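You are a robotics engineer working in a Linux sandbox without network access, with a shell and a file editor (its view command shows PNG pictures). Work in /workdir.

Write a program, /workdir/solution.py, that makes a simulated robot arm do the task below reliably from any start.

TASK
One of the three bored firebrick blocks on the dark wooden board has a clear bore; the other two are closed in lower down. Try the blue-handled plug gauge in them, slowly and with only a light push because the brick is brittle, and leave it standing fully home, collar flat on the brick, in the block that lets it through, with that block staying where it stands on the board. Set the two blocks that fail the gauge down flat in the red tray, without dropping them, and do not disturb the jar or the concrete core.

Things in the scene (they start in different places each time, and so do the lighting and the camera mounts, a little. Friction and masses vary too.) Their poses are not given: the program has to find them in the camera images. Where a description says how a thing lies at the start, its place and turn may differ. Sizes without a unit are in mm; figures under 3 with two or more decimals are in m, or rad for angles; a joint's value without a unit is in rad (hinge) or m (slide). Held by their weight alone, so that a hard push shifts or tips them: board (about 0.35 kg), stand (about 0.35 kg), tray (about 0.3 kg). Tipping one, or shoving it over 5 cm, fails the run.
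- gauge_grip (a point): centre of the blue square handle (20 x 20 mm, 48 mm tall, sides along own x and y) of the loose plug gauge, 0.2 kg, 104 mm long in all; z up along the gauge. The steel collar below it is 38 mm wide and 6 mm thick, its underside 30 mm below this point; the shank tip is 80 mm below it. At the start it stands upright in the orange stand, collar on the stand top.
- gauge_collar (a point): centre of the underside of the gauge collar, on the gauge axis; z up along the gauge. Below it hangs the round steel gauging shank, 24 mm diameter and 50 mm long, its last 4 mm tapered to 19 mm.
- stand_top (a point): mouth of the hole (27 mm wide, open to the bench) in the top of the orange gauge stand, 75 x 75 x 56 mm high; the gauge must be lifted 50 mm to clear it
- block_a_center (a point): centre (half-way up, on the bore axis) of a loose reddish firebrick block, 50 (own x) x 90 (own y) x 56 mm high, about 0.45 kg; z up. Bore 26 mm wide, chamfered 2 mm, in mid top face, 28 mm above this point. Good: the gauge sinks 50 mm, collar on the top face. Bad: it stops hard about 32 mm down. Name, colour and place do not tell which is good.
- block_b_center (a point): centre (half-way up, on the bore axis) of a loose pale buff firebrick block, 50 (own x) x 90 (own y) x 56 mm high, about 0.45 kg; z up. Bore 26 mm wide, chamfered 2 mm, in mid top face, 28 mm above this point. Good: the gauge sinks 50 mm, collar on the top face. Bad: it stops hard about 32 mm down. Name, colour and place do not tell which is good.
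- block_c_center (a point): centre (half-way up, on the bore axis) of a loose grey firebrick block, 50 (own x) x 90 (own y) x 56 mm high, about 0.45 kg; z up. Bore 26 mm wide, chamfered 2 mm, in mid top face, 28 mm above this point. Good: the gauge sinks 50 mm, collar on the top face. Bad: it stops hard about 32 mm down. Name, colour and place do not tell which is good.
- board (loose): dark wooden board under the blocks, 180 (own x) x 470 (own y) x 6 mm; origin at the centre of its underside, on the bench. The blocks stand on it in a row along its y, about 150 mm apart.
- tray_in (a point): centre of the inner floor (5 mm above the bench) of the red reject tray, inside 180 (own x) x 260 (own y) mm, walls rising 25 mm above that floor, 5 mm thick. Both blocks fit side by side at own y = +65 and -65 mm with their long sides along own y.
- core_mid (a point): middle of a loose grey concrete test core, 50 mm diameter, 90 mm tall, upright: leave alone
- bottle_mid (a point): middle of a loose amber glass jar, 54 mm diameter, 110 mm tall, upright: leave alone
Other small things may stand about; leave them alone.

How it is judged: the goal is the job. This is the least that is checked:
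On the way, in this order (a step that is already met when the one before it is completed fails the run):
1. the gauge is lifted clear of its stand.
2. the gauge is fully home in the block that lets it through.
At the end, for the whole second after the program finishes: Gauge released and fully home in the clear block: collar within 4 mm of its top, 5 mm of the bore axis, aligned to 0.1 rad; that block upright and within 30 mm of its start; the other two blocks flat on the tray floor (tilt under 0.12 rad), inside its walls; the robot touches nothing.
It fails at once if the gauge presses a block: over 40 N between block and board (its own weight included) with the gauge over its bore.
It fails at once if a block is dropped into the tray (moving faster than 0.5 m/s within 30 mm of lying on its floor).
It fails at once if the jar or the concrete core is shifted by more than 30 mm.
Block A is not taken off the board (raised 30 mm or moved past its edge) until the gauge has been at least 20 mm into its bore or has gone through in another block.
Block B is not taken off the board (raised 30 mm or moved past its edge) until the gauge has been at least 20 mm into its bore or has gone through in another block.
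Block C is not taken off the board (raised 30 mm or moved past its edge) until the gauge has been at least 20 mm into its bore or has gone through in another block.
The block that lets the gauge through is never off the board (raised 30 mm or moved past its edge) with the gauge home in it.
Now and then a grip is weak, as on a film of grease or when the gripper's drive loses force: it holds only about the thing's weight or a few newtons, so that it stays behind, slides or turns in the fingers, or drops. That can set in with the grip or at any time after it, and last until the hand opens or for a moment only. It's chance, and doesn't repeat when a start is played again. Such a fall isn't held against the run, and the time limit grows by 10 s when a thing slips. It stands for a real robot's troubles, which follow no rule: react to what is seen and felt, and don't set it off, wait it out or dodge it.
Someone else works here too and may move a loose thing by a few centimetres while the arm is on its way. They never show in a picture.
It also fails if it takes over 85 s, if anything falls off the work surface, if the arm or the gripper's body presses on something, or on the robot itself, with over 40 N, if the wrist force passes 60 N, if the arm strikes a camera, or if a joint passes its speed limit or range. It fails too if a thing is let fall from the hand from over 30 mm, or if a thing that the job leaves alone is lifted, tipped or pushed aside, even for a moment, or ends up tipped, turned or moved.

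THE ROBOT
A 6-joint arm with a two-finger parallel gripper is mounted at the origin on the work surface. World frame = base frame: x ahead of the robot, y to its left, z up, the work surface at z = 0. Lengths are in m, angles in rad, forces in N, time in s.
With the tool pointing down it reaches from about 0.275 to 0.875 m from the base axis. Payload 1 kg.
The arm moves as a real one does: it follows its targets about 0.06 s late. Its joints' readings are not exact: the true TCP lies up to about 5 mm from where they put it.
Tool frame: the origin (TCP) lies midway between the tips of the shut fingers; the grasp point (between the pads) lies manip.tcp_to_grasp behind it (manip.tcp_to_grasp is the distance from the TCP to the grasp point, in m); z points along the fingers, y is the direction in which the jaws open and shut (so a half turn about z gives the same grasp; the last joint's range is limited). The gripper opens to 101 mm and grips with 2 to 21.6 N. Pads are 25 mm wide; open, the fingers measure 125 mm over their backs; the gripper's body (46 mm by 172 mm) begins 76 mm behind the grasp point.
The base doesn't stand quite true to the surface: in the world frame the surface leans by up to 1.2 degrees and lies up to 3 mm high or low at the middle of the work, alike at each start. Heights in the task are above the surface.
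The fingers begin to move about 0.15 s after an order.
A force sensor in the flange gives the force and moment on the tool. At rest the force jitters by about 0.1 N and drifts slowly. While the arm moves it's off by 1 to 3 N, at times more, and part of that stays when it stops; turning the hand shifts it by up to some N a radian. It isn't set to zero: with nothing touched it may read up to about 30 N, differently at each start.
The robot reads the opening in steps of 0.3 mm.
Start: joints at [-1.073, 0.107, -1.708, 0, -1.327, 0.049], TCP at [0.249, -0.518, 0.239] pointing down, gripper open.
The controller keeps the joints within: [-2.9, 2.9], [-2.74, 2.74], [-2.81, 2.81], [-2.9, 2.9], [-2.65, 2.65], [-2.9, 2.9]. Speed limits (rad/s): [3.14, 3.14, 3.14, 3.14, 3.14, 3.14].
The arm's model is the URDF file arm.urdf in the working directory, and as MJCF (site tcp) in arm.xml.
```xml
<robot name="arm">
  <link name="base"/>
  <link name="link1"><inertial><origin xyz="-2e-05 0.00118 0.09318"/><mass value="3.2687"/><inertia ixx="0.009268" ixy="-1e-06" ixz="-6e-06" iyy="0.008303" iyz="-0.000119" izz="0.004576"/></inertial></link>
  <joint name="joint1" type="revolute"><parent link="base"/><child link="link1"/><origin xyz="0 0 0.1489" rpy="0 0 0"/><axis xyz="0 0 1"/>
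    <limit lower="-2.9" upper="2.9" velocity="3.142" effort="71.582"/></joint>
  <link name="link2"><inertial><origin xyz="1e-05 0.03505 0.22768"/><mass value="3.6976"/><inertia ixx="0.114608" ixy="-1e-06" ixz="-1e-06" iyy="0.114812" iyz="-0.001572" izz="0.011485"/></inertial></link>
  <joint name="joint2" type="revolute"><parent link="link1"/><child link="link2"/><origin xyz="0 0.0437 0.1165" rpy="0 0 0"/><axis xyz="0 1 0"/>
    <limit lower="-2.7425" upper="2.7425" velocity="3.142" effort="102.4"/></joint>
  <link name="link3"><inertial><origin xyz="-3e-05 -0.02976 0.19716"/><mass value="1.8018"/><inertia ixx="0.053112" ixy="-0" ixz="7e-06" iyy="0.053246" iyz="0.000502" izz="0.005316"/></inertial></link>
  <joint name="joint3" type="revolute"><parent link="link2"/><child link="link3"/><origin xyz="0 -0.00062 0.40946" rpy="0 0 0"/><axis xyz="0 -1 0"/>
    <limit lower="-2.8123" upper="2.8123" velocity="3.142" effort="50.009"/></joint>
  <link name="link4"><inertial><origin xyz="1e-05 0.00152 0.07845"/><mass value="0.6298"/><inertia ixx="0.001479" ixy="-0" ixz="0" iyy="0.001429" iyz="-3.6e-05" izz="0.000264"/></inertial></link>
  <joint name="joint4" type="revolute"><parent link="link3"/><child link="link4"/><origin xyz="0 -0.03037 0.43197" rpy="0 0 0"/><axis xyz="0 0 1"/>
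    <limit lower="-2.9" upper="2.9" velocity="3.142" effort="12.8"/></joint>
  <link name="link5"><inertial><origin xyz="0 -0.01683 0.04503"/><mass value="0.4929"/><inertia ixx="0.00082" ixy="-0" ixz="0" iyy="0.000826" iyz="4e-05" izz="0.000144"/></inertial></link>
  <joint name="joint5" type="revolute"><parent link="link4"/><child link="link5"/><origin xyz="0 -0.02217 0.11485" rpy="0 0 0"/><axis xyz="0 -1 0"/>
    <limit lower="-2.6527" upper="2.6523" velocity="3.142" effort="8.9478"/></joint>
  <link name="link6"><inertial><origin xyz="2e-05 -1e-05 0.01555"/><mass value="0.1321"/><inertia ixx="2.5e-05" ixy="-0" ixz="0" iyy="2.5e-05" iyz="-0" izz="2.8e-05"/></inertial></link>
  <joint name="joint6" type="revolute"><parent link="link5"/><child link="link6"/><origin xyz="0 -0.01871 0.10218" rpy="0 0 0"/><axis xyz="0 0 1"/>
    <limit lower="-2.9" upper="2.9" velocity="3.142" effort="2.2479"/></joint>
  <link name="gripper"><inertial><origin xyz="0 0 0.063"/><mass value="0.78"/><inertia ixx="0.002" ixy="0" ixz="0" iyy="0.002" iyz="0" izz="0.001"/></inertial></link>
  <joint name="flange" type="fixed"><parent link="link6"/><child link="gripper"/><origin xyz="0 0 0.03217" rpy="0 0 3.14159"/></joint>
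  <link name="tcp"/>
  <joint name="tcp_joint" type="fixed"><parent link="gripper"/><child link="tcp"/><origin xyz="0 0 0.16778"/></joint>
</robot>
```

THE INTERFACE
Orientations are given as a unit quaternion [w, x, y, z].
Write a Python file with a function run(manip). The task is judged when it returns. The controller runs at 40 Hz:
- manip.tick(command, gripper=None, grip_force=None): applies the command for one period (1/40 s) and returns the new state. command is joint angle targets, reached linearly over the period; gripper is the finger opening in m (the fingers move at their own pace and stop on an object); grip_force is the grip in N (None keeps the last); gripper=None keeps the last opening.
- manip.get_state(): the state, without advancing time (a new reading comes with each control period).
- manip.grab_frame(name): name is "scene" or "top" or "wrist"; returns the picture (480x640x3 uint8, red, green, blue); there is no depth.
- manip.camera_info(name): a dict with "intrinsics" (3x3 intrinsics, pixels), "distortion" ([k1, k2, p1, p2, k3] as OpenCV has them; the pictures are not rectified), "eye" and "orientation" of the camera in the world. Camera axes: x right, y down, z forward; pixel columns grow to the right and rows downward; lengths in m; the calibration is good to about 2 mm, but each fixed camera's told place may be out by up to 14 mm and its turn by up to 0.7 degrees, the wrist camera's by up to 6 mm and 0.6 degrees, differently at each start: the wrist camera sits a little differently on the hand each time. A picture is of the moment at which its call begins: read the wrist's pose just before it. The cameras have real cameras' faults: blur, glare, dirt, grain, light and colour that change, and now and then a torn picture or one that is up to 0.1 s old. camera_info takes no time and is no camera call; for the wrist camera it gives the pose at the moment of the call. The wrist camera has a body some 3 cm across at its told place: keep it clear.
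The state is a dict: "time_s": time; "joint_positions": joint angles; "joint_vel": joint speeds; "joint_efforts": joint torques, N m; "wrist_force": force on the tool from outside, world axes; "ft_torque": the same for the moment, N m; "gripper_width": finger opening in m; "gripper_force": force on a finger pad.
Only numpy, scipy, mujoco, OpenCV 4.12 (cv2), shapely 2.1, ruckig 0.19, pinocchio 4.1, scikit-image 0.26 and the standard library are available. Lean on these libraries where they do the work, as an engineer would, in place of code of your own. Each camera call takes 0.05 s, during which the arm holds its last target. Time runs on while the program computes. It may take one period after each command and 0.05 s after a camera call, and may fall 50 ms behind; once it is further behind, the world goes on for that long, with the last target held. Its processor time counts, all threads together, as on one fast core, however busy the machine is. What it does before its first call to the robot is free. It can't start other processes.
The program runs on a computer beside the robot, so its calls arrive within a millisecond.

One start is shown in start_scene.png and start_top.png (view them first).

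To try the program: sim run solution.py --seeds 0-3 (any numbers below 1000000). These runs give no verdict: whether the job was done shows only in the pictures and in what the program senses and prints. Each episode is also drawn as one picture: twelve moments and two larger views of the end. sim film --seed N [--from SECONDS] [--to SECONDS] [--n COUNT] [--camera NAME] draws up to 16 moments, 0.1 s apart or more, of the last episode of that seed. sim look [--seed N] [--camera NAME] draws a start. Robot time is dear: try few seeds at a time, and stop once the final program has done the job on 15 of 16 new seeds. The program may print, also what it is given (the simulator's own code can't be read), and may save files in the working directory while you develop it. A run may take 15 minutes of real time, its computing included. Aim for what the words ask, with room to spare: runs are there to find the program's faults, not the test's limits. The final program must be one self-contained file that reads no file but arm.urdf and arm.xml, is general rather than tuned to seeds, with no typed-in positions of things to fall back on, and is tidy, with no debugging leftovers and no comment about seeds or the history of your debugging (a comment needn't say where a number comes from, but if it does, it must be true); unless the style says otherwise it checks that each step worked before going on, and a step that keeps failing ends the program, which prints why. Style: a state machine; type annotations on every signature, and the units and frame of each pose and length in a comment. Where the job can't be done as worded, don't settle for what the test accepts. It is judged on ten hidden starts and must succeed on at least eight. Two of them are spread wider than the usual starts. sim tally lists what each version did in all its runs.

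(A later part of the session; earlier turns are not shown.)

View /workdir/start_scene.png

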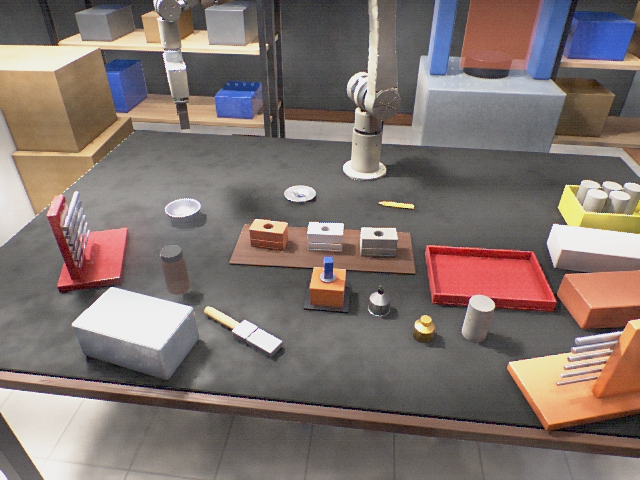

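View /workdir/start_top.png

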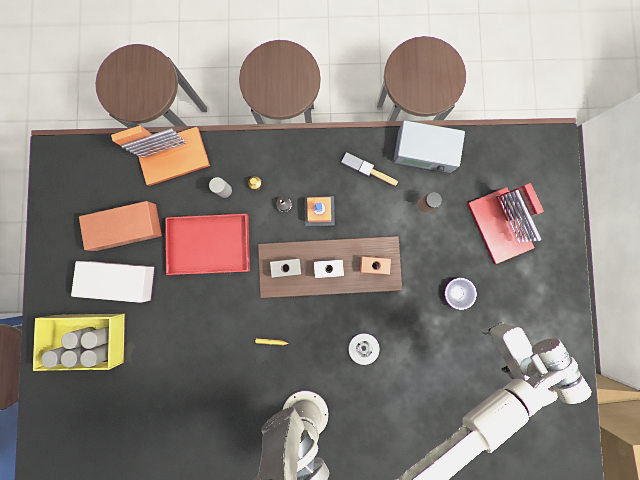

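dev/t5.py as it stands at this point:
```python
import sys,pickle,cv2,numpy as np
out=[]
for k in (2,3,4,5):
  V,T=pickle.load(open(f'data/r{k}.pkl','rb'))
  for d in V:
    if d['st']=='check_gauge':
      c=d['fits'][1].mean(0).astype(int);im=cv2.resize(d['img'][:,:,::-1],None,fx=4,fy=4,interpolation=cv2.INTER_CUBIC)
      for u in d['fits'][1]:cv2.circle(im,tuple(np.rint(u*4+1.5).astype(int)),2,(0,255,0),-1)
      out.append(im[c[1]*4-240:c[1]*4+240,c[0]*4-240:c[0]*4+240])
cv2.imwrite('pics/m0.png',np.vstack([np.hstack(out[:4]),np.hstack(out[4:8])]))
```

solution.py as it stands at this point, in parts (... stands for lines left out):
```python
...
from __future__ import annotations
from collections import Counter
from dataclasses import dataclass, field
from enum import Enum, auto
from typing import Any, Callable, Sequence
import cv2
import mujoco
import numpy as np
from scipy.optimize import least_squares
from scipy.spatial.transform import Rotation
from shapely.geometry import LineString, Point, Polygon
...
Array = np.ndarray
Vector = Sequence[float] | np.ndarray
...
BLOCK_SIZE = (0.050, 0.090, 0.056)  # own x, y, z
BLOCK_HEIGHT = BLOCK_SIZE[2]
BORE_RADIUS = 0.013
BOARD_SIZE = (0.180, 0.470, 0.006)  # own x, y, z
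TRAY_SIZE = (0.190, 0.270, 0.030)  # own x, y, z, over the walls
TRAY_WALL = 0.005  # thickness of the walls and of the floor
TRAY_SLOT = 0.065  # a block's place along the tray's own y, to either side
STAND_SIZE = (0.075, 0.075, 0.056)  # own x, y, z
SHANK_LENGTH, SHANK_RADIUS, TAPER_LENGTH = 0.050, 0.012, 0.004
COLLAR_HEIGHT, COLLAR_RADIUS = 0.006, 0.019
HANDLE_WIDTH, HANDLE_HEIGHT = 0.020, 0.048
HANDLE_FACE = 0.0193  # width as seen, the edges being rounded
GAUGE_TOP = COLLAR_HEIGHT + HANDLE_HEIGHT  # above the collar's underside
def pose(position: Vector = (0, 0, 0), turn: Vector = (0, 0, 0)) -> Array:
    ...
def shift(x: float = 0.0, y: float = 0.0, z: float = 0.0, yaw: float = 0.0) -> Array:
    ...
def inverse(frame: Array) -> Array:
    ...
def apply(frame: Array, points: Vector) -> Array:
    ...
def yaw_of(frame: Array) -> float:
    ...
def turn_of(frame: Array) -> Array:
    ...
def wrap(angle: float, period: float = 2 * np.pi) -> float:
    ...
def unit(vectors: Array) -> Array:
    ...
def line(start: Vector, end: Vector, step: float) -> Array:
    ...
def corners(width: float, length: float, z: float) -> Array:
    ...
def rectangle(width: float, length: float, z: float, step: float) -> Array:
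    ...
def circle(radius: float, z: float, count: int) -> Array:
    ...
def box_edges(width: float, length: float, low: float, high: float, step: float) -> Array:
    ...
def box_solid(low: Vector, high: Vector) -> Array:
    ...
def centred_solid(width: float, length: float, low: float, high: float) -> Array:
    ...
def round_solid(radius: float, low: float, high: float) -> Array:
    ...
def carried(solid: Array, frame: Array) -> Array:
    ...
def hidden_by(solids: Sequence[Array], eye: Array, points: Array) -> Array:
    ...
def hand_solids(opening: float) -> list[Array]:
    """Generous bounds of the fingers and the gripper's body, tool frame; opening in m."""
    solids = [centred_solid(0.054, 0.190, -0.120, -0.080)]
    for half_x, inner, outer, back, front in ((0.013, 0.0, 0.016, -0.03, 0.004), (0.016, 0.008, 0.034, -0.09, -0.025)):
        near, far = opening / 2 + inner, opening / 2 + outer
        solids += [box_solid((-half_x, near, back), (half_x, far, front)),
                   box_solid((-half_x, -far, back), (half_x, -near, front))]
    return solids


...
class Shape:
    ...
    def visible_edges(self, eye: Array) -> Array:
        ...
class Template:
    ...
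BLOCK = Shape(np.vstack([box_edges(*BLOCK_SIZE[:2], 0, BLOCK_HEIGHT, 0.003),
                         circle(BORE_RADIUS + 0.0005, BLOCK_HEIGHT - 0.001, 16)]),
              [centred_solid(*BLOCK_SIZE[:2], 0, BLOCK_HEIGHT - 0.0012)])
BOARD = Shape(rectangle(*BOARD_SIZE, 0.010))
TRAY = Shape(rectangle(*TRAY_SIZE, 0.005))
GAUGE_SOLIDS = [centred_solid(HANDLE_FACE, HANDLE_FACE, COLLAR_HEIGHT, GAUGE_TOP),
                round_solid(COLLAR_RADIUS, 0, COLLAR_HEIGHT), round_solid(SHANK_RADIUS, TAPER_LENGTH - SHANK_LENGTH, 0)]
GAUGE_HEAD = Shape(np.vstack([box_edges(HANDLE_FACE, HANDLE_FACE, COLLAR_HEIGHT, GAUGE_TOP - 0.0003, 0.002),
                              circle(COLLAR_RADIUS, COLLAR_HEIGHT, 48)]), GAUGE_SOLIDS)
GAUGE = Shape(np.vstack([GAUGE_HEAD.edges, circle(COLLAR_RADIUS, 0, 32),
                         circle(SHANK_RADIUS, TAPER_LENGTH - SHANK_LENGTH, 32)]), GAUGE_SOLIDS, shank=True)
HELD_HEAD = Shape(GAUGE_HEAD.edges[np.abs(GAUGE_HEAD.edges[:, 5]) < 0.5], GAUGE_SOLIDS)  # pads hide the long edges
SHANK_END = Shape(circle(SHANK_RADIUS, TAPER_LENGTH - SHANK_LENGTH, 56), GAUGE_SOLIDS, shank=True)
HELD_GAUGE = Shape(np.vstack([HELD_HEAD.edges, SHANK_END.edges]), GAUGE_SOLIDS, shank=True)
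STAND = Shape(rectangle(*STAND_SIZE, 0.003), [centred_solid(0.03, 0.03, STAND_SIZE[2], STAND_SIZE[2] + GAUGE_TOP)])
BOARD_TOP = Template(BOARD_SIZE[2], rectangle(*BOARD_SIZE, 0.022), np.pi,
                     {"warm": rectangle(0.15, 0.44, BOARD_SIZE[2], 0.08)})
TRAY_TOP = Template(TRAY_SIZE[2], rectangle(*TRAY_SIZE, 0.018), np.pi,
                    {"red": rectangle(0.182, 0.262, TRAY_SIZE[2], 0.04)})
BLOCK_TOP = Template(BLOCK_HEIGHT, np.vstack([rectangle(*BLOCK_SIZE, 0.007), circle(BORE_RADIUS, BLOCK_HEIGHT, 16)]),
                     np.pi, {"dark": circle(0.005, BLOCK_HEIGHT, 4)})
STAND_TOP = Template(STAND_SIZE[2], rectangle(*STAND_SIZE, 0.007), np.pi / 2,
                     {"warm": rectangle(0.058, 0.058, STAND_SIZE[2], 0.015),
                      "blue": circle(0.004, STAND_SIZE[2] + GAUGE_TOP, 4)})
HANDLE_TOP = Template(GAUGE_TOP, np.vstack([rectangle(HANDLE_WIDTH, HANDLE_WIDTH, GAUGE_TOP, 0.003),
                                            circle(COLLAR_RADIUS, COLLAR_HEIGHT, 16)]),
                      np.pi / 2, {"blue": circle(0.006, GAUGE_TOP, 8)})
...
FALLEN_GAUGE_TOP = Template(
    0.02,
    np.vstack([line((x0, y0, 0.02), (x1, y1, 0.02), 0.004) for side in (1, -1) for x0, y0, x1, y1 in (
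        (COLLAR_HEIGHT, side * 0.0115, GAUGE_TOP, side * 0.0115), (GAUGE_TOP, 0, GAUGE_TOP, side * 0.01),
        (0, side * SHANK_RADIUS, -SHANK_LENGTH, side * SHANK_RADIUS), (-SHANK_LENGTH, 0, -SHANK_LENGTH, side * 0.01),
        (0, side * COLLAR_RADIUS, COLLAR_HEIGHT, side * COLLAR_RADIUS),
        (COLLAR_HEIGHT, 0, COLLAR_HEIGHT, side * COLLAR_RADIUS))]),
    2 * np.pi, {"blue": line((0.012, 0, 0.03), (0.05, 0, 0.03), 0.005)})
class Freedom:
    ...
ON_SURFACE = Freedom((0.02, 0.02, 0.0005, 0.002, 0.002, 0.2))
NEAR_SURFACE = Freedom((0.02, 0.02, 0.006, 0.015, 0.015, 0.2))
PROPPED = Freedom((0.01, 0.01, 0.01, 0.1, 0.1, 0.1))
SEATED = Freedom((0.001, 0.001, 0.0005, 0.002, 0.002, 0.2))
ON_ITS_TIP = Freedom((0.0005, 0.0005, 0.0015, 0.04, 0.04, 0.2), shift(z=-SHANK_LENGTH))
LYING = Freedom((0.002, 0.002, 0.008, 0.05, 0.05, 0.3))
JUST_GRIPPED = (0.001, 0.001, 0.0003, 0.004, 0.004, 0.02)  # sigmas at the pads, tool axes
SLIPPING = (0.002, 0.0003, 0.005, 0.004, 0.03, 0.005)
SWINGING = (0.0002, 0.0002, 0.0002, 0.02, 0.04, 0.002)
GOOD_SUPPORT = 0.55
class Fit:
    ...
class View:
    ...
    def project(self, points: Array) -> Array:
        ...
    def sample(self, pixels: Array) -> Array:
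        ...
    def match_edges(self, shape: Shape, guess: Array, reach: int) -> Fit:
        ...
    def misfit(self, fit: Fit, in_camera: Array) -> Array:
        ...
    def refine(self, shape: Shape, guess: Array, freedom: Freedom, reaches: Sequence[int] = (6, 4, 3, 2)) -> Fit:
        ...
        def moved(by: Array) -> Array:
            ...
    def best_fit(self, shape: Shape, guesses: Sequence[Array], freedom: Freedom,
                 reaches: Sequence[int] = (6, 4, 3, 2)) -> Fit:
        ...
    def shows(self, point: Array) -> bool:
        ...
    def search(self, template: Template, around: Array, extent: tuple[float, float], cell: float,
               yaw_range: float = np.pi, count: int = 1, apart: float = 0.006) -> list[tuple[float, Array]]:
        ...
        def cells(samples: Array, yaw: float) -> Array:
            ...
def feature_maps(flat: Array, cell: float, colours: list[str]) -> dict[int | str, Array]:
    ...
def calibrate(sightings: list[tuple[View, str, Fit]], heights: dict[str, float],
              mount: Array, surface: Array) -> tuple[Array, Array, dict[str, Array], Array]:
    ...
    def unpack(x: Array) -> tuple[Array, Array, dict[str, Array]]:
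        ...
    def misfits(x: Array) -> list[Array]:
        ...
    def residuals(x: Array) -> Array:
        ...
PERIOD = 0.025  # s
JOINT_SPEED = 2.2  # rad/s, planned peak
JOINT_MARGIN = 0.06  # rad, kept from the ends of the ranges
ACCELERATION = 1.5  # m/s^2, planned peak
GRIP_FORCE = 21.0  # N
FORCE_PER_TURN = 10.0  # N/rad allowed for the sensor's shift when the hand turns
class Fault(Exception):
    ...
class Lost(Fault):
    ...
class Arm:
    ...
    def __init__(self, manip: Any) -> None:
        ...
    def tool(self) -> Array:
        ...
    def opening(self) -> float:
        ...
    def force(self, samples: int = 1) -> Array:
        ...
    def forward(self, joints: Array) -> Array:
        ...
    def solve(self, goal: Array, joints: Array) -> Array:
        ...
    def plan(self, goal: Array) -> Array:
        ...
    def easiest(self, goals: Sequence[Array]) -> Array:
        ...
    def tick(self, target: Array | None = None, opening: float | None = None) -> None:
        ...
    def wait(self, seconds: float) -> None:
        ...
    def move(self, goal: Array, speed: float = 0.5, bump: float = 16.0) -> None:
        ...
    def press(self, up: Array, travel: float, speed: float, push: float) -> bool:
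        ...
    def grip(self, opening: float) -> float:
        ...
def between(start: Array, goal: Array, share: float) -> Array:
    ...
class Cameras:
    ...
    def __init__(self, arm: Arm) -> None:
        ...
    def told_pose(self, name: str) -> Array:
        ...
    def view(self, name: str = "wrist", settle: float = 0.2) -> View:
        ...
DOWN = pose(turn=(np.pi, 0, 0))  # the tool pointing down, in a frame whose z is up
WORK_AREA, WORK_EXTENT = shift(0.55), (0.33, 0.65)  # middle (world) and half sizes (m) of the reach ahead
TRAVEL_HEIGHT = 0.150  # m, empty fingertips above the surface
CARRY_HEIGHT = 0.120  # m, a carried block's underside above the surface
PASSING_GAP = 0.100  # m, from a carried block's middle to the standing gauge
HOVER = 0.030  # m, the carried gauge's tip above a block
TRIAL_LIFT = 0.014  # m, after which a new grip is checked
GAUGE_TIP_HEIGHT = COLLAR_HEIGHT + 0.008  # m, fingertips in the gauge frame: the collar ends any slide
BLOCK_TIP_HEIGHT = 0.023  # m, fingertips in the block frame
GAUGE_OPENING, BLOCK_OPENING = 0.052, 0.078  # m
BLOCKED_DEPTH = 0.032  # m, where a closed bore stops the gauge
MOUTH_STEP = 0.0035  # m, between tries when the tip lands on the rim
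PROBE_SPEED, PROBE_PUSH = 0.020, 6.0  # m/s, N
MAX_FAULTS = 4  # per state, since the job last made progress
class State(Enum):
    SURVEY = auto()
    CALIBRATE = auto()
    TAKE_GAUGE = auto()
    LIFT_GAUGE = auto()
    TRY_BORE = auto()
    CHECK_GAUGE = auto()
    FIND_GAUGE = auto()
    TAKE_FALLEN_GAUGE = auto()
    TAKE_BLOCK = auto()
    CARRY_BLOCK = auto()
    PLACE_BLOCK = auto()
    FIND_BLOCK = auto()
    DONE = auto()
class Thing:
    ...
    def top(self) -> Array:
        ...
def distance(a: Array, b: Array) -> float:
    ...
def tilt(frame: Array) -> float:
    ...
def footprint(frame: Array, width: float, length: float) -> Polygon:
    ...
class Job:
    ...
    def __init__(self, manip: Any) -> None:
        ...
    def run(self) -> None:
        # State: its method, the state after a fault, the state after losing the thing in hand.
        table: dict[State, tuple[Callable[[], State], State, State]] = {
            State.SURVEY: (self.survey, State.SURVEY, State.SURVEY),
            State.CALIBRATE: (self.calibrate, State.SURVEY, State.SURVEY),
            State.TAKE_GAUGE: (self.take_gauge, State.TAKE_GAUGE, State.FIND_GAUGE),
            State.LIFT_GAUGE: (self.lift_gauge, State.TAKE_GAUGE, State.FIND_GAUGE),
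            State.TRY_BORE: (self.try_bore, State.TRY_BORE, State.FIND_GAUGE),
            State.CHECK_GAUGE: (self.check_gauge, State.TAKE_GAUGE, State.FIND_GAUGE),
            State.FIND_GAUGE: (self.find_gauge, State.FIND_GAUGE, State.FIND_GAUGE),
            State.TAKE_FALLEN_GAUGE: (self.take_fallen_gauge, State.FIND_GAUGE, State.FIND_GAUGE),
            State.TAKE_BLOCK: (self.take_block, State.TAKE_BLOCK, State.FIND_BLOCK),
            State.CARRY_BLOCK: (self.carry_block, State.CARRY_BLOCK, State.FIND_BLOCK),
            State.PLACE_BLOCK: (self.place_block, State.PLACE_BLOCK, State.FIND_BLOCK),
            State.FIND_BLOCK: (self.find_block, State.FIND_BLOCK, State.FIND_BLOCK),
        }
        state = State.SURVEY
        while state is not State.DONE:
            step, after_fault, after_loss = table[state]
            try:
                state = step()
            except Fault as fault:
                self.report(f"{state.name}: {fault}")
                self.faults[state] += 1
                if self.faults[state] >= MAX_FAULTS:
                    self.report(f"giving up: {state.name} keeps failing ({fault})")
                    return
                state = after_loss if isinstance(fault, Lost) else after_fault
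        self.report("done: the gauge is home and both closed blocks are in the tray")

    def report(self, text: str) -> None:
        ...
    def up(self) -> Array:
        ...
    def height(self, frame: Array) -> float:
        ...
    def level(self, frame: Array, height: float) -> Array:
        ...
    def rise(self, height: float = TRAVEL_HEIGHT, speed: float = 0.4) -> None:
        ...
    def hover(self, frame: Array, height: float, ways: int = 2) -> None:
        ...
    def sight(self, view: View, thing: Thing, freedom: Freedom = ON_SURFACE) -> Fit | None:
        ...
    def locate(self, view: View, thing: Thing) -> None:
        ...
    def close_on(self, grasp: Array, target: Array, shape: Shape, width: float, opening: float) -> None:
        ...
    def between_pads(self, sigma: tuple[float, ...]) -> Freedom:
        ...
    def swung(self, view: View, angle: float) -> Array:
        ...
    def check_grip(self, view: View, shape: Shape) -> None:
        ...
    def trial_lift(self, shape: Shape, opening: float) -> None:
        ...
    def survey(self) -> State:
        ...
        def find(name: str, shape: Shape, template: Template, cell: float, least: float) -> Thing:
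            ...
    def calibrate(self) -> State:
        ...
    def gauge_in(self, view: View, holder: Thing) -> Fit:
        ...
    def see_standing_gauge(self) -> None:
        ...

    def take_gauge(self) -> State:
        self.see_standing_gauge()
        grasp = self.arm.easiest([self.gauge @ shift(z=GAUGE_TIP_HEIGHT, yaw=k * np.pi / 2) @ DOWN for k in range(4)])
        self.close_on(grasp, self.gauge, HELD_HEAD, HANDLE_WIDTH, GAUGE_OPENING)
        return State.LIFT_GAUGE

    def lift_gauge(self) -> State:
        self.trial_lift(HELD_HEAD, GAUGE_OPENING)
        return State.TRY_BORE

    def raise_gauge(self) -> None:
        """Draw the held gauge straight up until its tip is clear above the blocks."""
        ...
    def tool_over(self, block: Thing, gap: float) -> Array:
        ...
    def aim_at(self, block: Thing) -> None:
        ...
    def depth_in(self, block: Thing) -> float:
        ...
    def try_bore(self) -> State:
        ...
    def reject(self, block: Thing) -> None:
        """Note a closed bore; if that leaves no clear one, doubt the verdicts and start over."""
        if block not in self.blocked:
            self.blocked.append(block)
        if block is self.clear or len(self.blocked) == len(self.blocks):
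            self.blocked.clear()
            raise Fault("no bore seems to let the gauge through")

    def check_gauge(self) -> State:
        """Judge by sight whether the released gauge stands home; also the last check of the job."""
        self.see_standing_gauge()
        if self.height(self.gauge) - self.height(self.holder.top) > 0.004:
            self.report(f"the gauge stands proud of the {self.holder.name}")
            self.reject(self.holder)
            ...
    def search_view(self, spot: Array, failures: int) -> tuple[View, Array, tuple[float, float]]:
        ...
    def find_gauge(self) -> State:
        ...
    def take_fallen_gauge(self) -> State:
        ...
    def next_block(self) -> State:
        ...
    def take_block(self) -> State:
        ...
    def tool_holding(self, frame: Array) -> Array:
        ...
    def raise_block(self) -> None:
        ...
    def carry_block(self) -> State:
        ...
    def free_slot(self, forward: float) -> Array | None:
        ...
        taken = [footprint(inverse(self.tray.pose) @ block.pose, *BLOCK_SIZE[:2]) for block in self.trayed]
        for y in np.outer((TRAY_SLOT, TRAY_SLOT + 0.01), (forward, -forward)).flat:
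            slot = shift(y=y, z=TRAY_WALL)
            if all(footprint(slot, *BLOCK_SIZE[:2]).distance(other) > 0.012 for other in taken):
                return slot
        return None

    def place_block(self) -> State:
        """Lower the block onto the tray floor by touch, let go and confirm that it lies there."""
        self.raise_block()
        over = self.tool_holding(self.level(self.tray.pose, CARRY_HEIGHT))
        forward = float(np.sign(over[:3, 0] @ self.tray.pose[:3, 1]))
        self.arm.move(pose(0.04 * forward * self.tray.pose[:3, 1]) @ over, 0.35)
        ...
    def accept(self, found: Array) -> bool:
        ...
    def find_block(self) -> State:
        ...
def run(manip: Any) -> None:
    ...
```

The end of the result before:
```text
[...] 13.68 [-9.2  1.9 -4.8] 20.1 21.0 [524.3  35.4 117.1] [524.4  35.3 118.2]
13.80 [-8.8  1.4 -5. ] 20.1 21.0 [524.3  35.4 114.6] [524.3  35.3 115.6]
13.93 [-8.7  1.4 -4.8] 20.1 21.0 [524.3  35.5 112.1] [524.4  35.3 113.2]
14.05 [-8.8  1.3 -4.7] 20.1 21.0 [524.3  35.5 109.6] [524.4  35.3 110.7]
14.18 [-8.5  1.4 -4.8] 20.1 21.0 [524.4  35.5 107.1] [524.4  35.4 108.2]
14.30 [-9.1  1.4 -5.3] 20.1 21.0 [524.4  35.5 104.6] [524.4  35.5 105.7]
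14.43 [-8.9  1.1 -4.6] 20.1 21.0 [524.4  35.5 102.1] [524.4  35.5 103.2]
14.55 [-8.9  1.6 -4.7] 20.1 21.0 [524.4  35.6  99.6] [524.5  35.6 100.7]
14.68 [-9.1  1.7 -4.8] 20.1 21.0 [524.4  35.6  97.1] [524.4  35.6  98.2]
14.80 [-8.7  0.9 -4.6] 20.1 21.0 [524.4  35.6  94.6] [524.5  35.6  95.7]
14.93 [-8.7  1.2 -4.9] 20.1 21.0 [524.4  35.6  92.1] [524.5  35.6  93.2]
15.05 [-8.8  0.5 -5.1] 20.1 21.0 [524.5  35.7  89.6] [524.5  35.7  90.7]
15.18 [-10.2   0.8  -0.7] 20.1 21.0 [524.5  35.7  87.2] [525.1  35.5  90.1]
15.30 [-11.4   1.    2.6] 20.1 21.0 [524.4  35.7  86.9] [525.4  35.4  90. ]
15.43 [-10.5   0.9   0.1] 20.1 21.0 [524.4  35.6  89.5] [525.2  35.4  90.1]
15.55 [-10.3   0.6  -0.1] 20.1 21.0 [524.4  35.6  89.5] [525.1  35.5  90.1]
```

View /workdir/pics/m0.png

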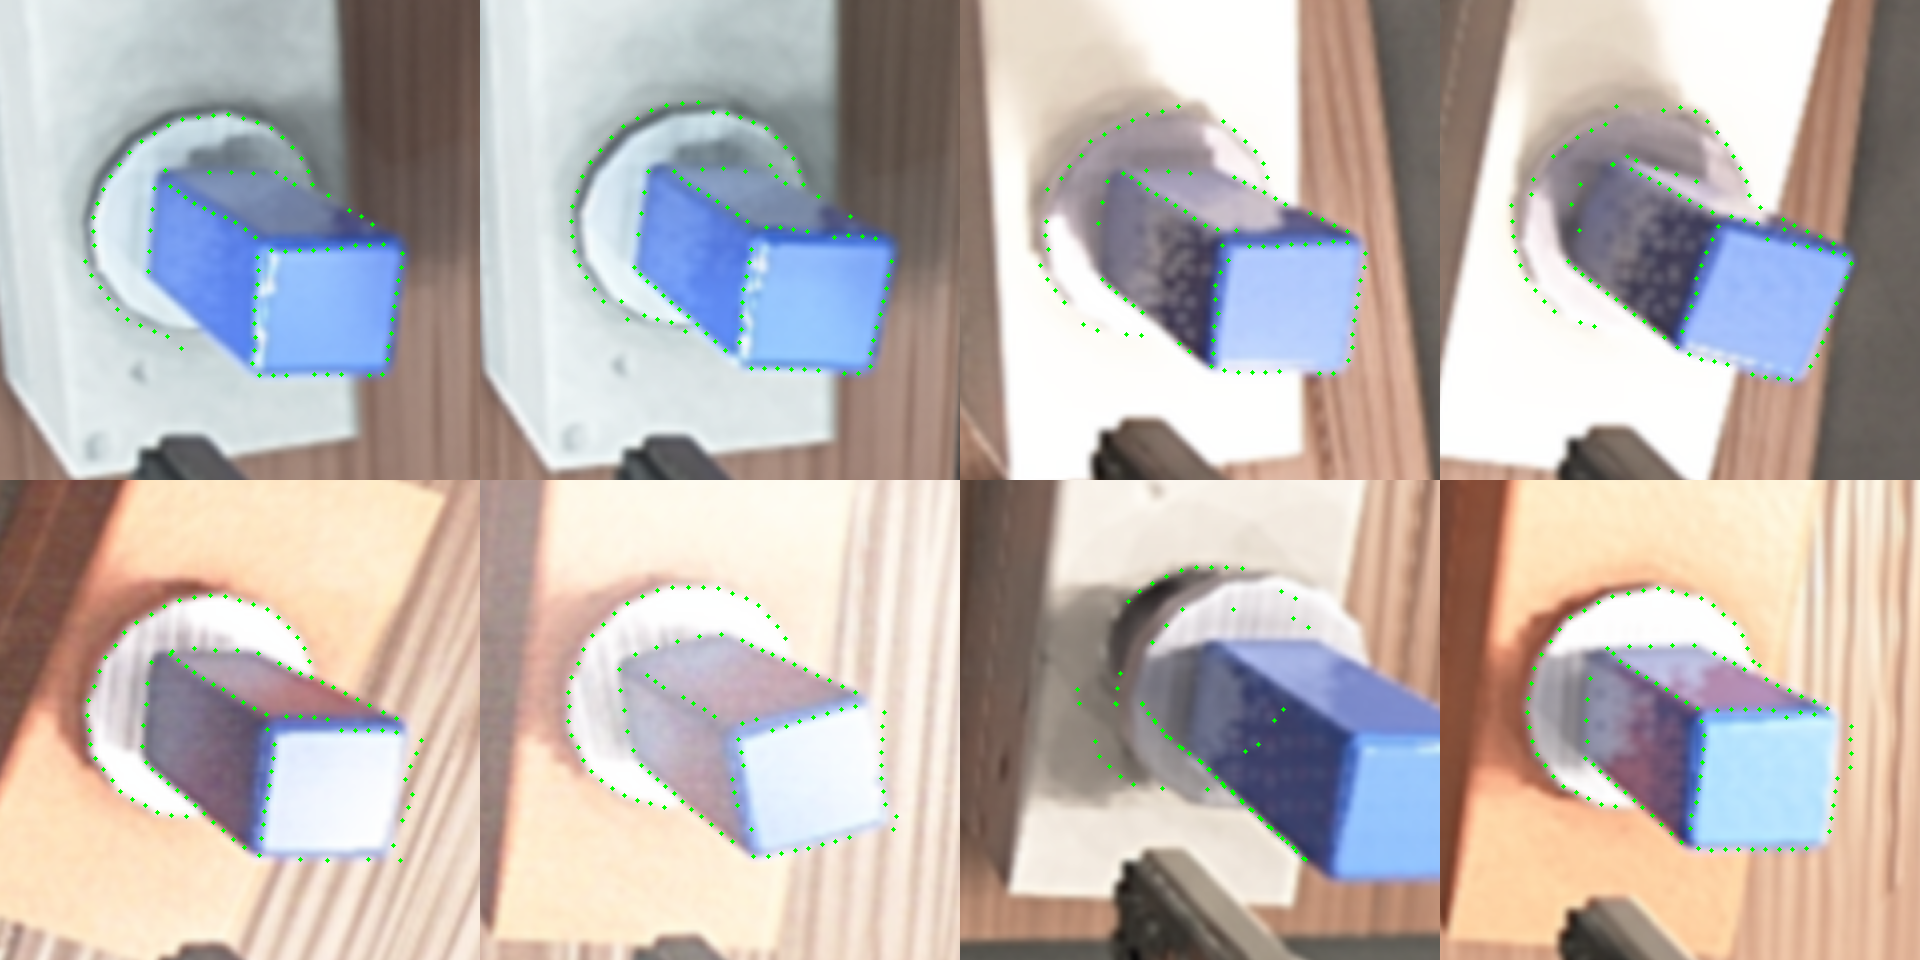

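```bash
cd /workdir; cat > dev/t6.py <<'E'
import sys,pickle;sys.path.insert(0,'.')
from solution import *
np.set_printoptions(suppress=True,precision=1)
DOWN=pose(turn=(np.pi,0,0))
for k in (2,3,4,5):
  V,T=pickle.load(open(f'data/r{k}.pkl','rb'))
  for d in V:
    v=View(d['img'].astype(np.float32),d['K'],d['cam'],d['tool'],hand_solids(.052))
    if d['st']=='check_gauge' or (d['st']=='place_block' and d is V[-2]):
      g=d['tool']@(shift(.01,.07,.222)if d['st']=='check_gauge' else shift(0,0,.145))@DOWN@shift(yaw=np.pi/2)
      f=v.best_fit(BLOCK,[m[1] for m in v.search(BLOCK_TOP,g,(.02,.02),.0015,1,count=3)],NEAR_SURFACE);s=''
      for pr,pl in ((0,.002),(.018,.005)):
        s+=' %.2f'%v.search(HANDLE_TOP,f.pose@shift(z=.056+pr),(pl,pl),.0008)[0][0]
      print(k,d['t'],d['st'],'%.2f'%f.support,s)
V,T=pickle.load(open('data/r5.pkl','rb'))
a=[cv2.resize(d['img'][250:420,320:460,::-1],None,fx=3,fy=3) for d in V if 8<d['t']<16];cv2.imwrite('pics/m0.png',np.hstack(a))
E
python3 dev/t6.py; sed -n 12,32p data/r5.log
```

View /workdir/pics/m0.png

```text
2 18.5417 check_gauge 0.45  0.37 0.45
2 45.1167 place_block 0.89  0.17 0.30
2 47.0667 check_gauge 0.46  0.37 0.45
3 24.7667 check_gauge 0.56  0.31 0.52
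3 49.2667 place_block 0.91  0.20 0.32
3 51.6167 check_gauge 0.56  0.33 0.51
4 31.775 check_gauge 0.48  0.26 0.42
4 54.85 place_block 0.94  0.14 0.25
4 57.825 check_gauge 0.53  0.28 0.34
5 17.6917 check_gauge 0.61  0.28 0.41
5 36.45 check_gauge 0.58  0.33 0.46
5 59.7 place_block 0.92  0.12 0.28
5 62.75 check_gauge 0.47  0.30 0.35
  6.0   cal mount [ 1.1  0.2 -0.7] [ 0.1 -0.2  0.8] surf [550.    0.   -4.1] [ 0.5 -0.3  0. ] [0.15 0.55 0.26 0.26 0.13 0.63 0.23 0.11]
  6.0   TAKE_GAUGE
  6.7   sight stand 1.00 n=100 moved 0.9
  6.7   seated 0.69 n=114 [-0.1  0.3 -0.1] [0.  0.  0.9]
  8.7   ref 0.75 n=35 [ 0.3 -0.1 -0. ] [-0.  -0.  -0.1]
  8.7   LIFT_GAUGE
  9.5   held 0.84 n=36 [-0.1  1.4  0.1] [ 1.2 -0.  -0. ]
  9.5   TRY_BORE
 11.8   held 0.82 n=60 [-0.3  1.4 -0.5] [0.7 0.1 0. ]
 11.8   best_fit 0.96 n=25 [-0.3  0.6  0. ] [1.4 0.7 0. ]
 11.8   sight first block 0.98 n=131 moved 0.9
 15.4   press True h=80.0
 15.6   held 0.66 n=34 [-0.1  1.  -0.1] [ 0.2  0.  -0. ]
 15.6   best_fit 0.91 n=31 [-0.  -0.1 -0.1] [-0.1  0.   0. ]
 15.6   ** the held thing has moved 5 mm and 0.02 rad in the fingers
 15.6   ** the gauge stops 27 mm down in the first block
 16.4   CHECK_GAUGE
 17.7   sight first block 0.72 n=127 moved 0.3
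 17.7   seated 0.46 n=69 [-0.6  0.8  0.1] [-0.  -0.  -6.6]
 17.7   proud 0.81 n=116 [-0.8  0.7 -1.6] [-0.6 -1.  -5.3]
 17.7   ** the gauge stands proud of the first block
```

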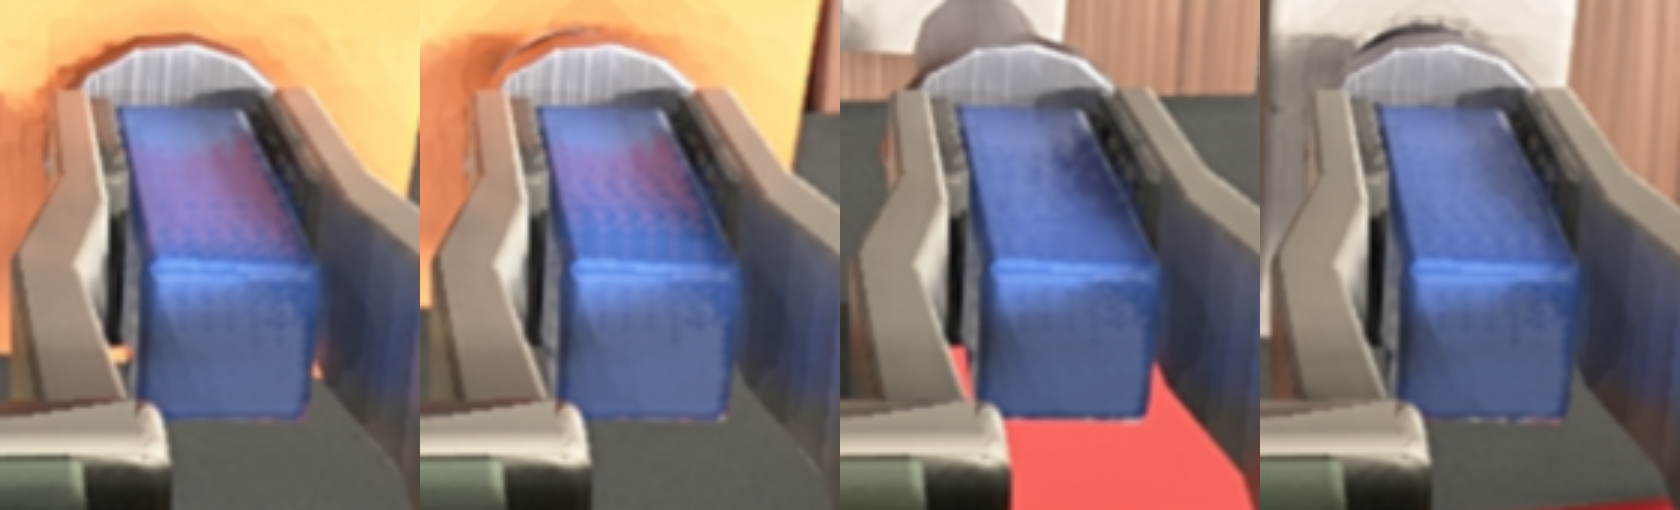

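```bash
cd /workdir; sed -i 's/centred_solid(0.054, 0.190, -0.120, -0.080)/centred_solid(0.046, 0.172, -0.120, -0.090)/' solution.py; sed -i 's/.07,.222/.07,.160/' dev/t6.py; cat >> dev/t6.py <<'E'
pads=shift(z=-.0115)
for k in (1,2,3,4,5):
  V,T=pickle.load(open(f'data/r{k}.pkl','rb'));s=''
  for d in V:
    if d['st'] in('lift_gauge','try_bore'):
      v=View(d['img'].astype(np.float32),d['K'],d['cam'],d['tool'],hand_solids(.02));H=d['H']
      fr=Freedom(SLIPPING,inverse(H)@pads)
      f=v.refine(HELD_HEAD,v.tool@H,fr,(8,5,3,2))
      G=[v.tool@pads@pose(turn=(0,sw,0))@inverse(pads)@H@shift(z=z) for z in np.arange(-.024,.013,.006) for sw in (0,-.12,.12)]
      g=v.best_fit(HELD_HEAD,G,fr,(8,4,3,2))
      s+=' | %d %.2f %.1f/%.2f %.1f'%(len(f.points),f.support,(inverse(v.tool@H)@f.pose)[2,3]*1e3,g.support,(inverse(v.tool@H)@g.pose)[2,3]*1e3)
  print(k,s)
E
python3 dev/t6.py
```

```text
2 18.5417 check_gauge 0.81  0.64 0.50
2 45.1167 place_block 0.89  0.17 0.30
2 47.0667 check_gauge 0.80  0.63 0.47
3 24.7667 check_gauge 0.84  0.56 0.50
3 49.2667 place_block 0.91  0.20 0.32
3 51.6167 check_gauge 0.85  0.59 0.44
4 31.775 check_gauge 0.83  0.46 0.36
4 54.85 place_block 0.94  0.14 0.25
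4 57.825 check_gauge 0.69  0.44 0.37
5 17.6917 check_gauge 0.80  0.40 0.60
5 36.45 check_gauge 0.73  0.65 0.47
5 59.7 place_block 0.92  0.12 0.28
5 62.75 check_gauge 0.70  0.61 0.42
1  | 54 0.85 -0.8/0.85 -0.8 | 50 0.80 -1.2/0.78 -1.9 | 53 0.67 -2.3/0.76 0.7 | 54 0.69 -2.2/0.71 2.1 | 52 0.76 -1.8/0.80 -1.8 | 55 0.72 -1.3/0.75 1.2 | 55 0.82 -0.5/0.83 0.5 | 54 0.78 -1.5/0.90 -1.4 | 51 0.83 -0.8/0.83 -0.8
2  | 51 0.81 -0.2/0.81 -0.2 | 53 0.81 -0.5/0.83 0.6 | 50 0.73 0.6/0.73 0.6
3  | 45 0.55 -0.2/0.70 -1.0 | 45 0.53 -0.5/0.70 -1.9 | 46 0.70 -0.1/0.75 -0.9 | 52 0.70 0.2/0.72 0.4 | 47 0.59 0.1/0.66 -1.2 | 46 0.64 0.1/0.77 -0.9
4  | 54 0.84 -0.5/0.85 0.8 | 47 0.68 -0.5/0.89 -0.2 | 50 0.64 -0.7/0.82 0.7 | 54 0.67 -0.9/0.89 -0.9 | 54 0.79 -0.8/0.80 -0.7 | 54 0.85 -0.7/0.87 -0.8 | 56 0.84 -0.7/0.82 -0.5 | 54 0.85 -0.4/0.87 -0.5 | 56 0.90 -0.5/0.93 0.2
5  | 52 0.78 -0.7/0.78 -0.7 | 52 0.79 -1.6/0.81 -1.6 | 49 0.66 -0.6/0.67 -0.5 | 57 0.89 -0.3/0.89 -0.3 | 56 0.87 -0.4/0.87 -0.4 | 52 0.70 -0.4/0.70 -0.4 | 55 0.80 -0.4/0.84 -0.4 | 58 0.89 -0.6/0.89 -0.6 | 58 0.90 -0.3/0.90 -0.3
```

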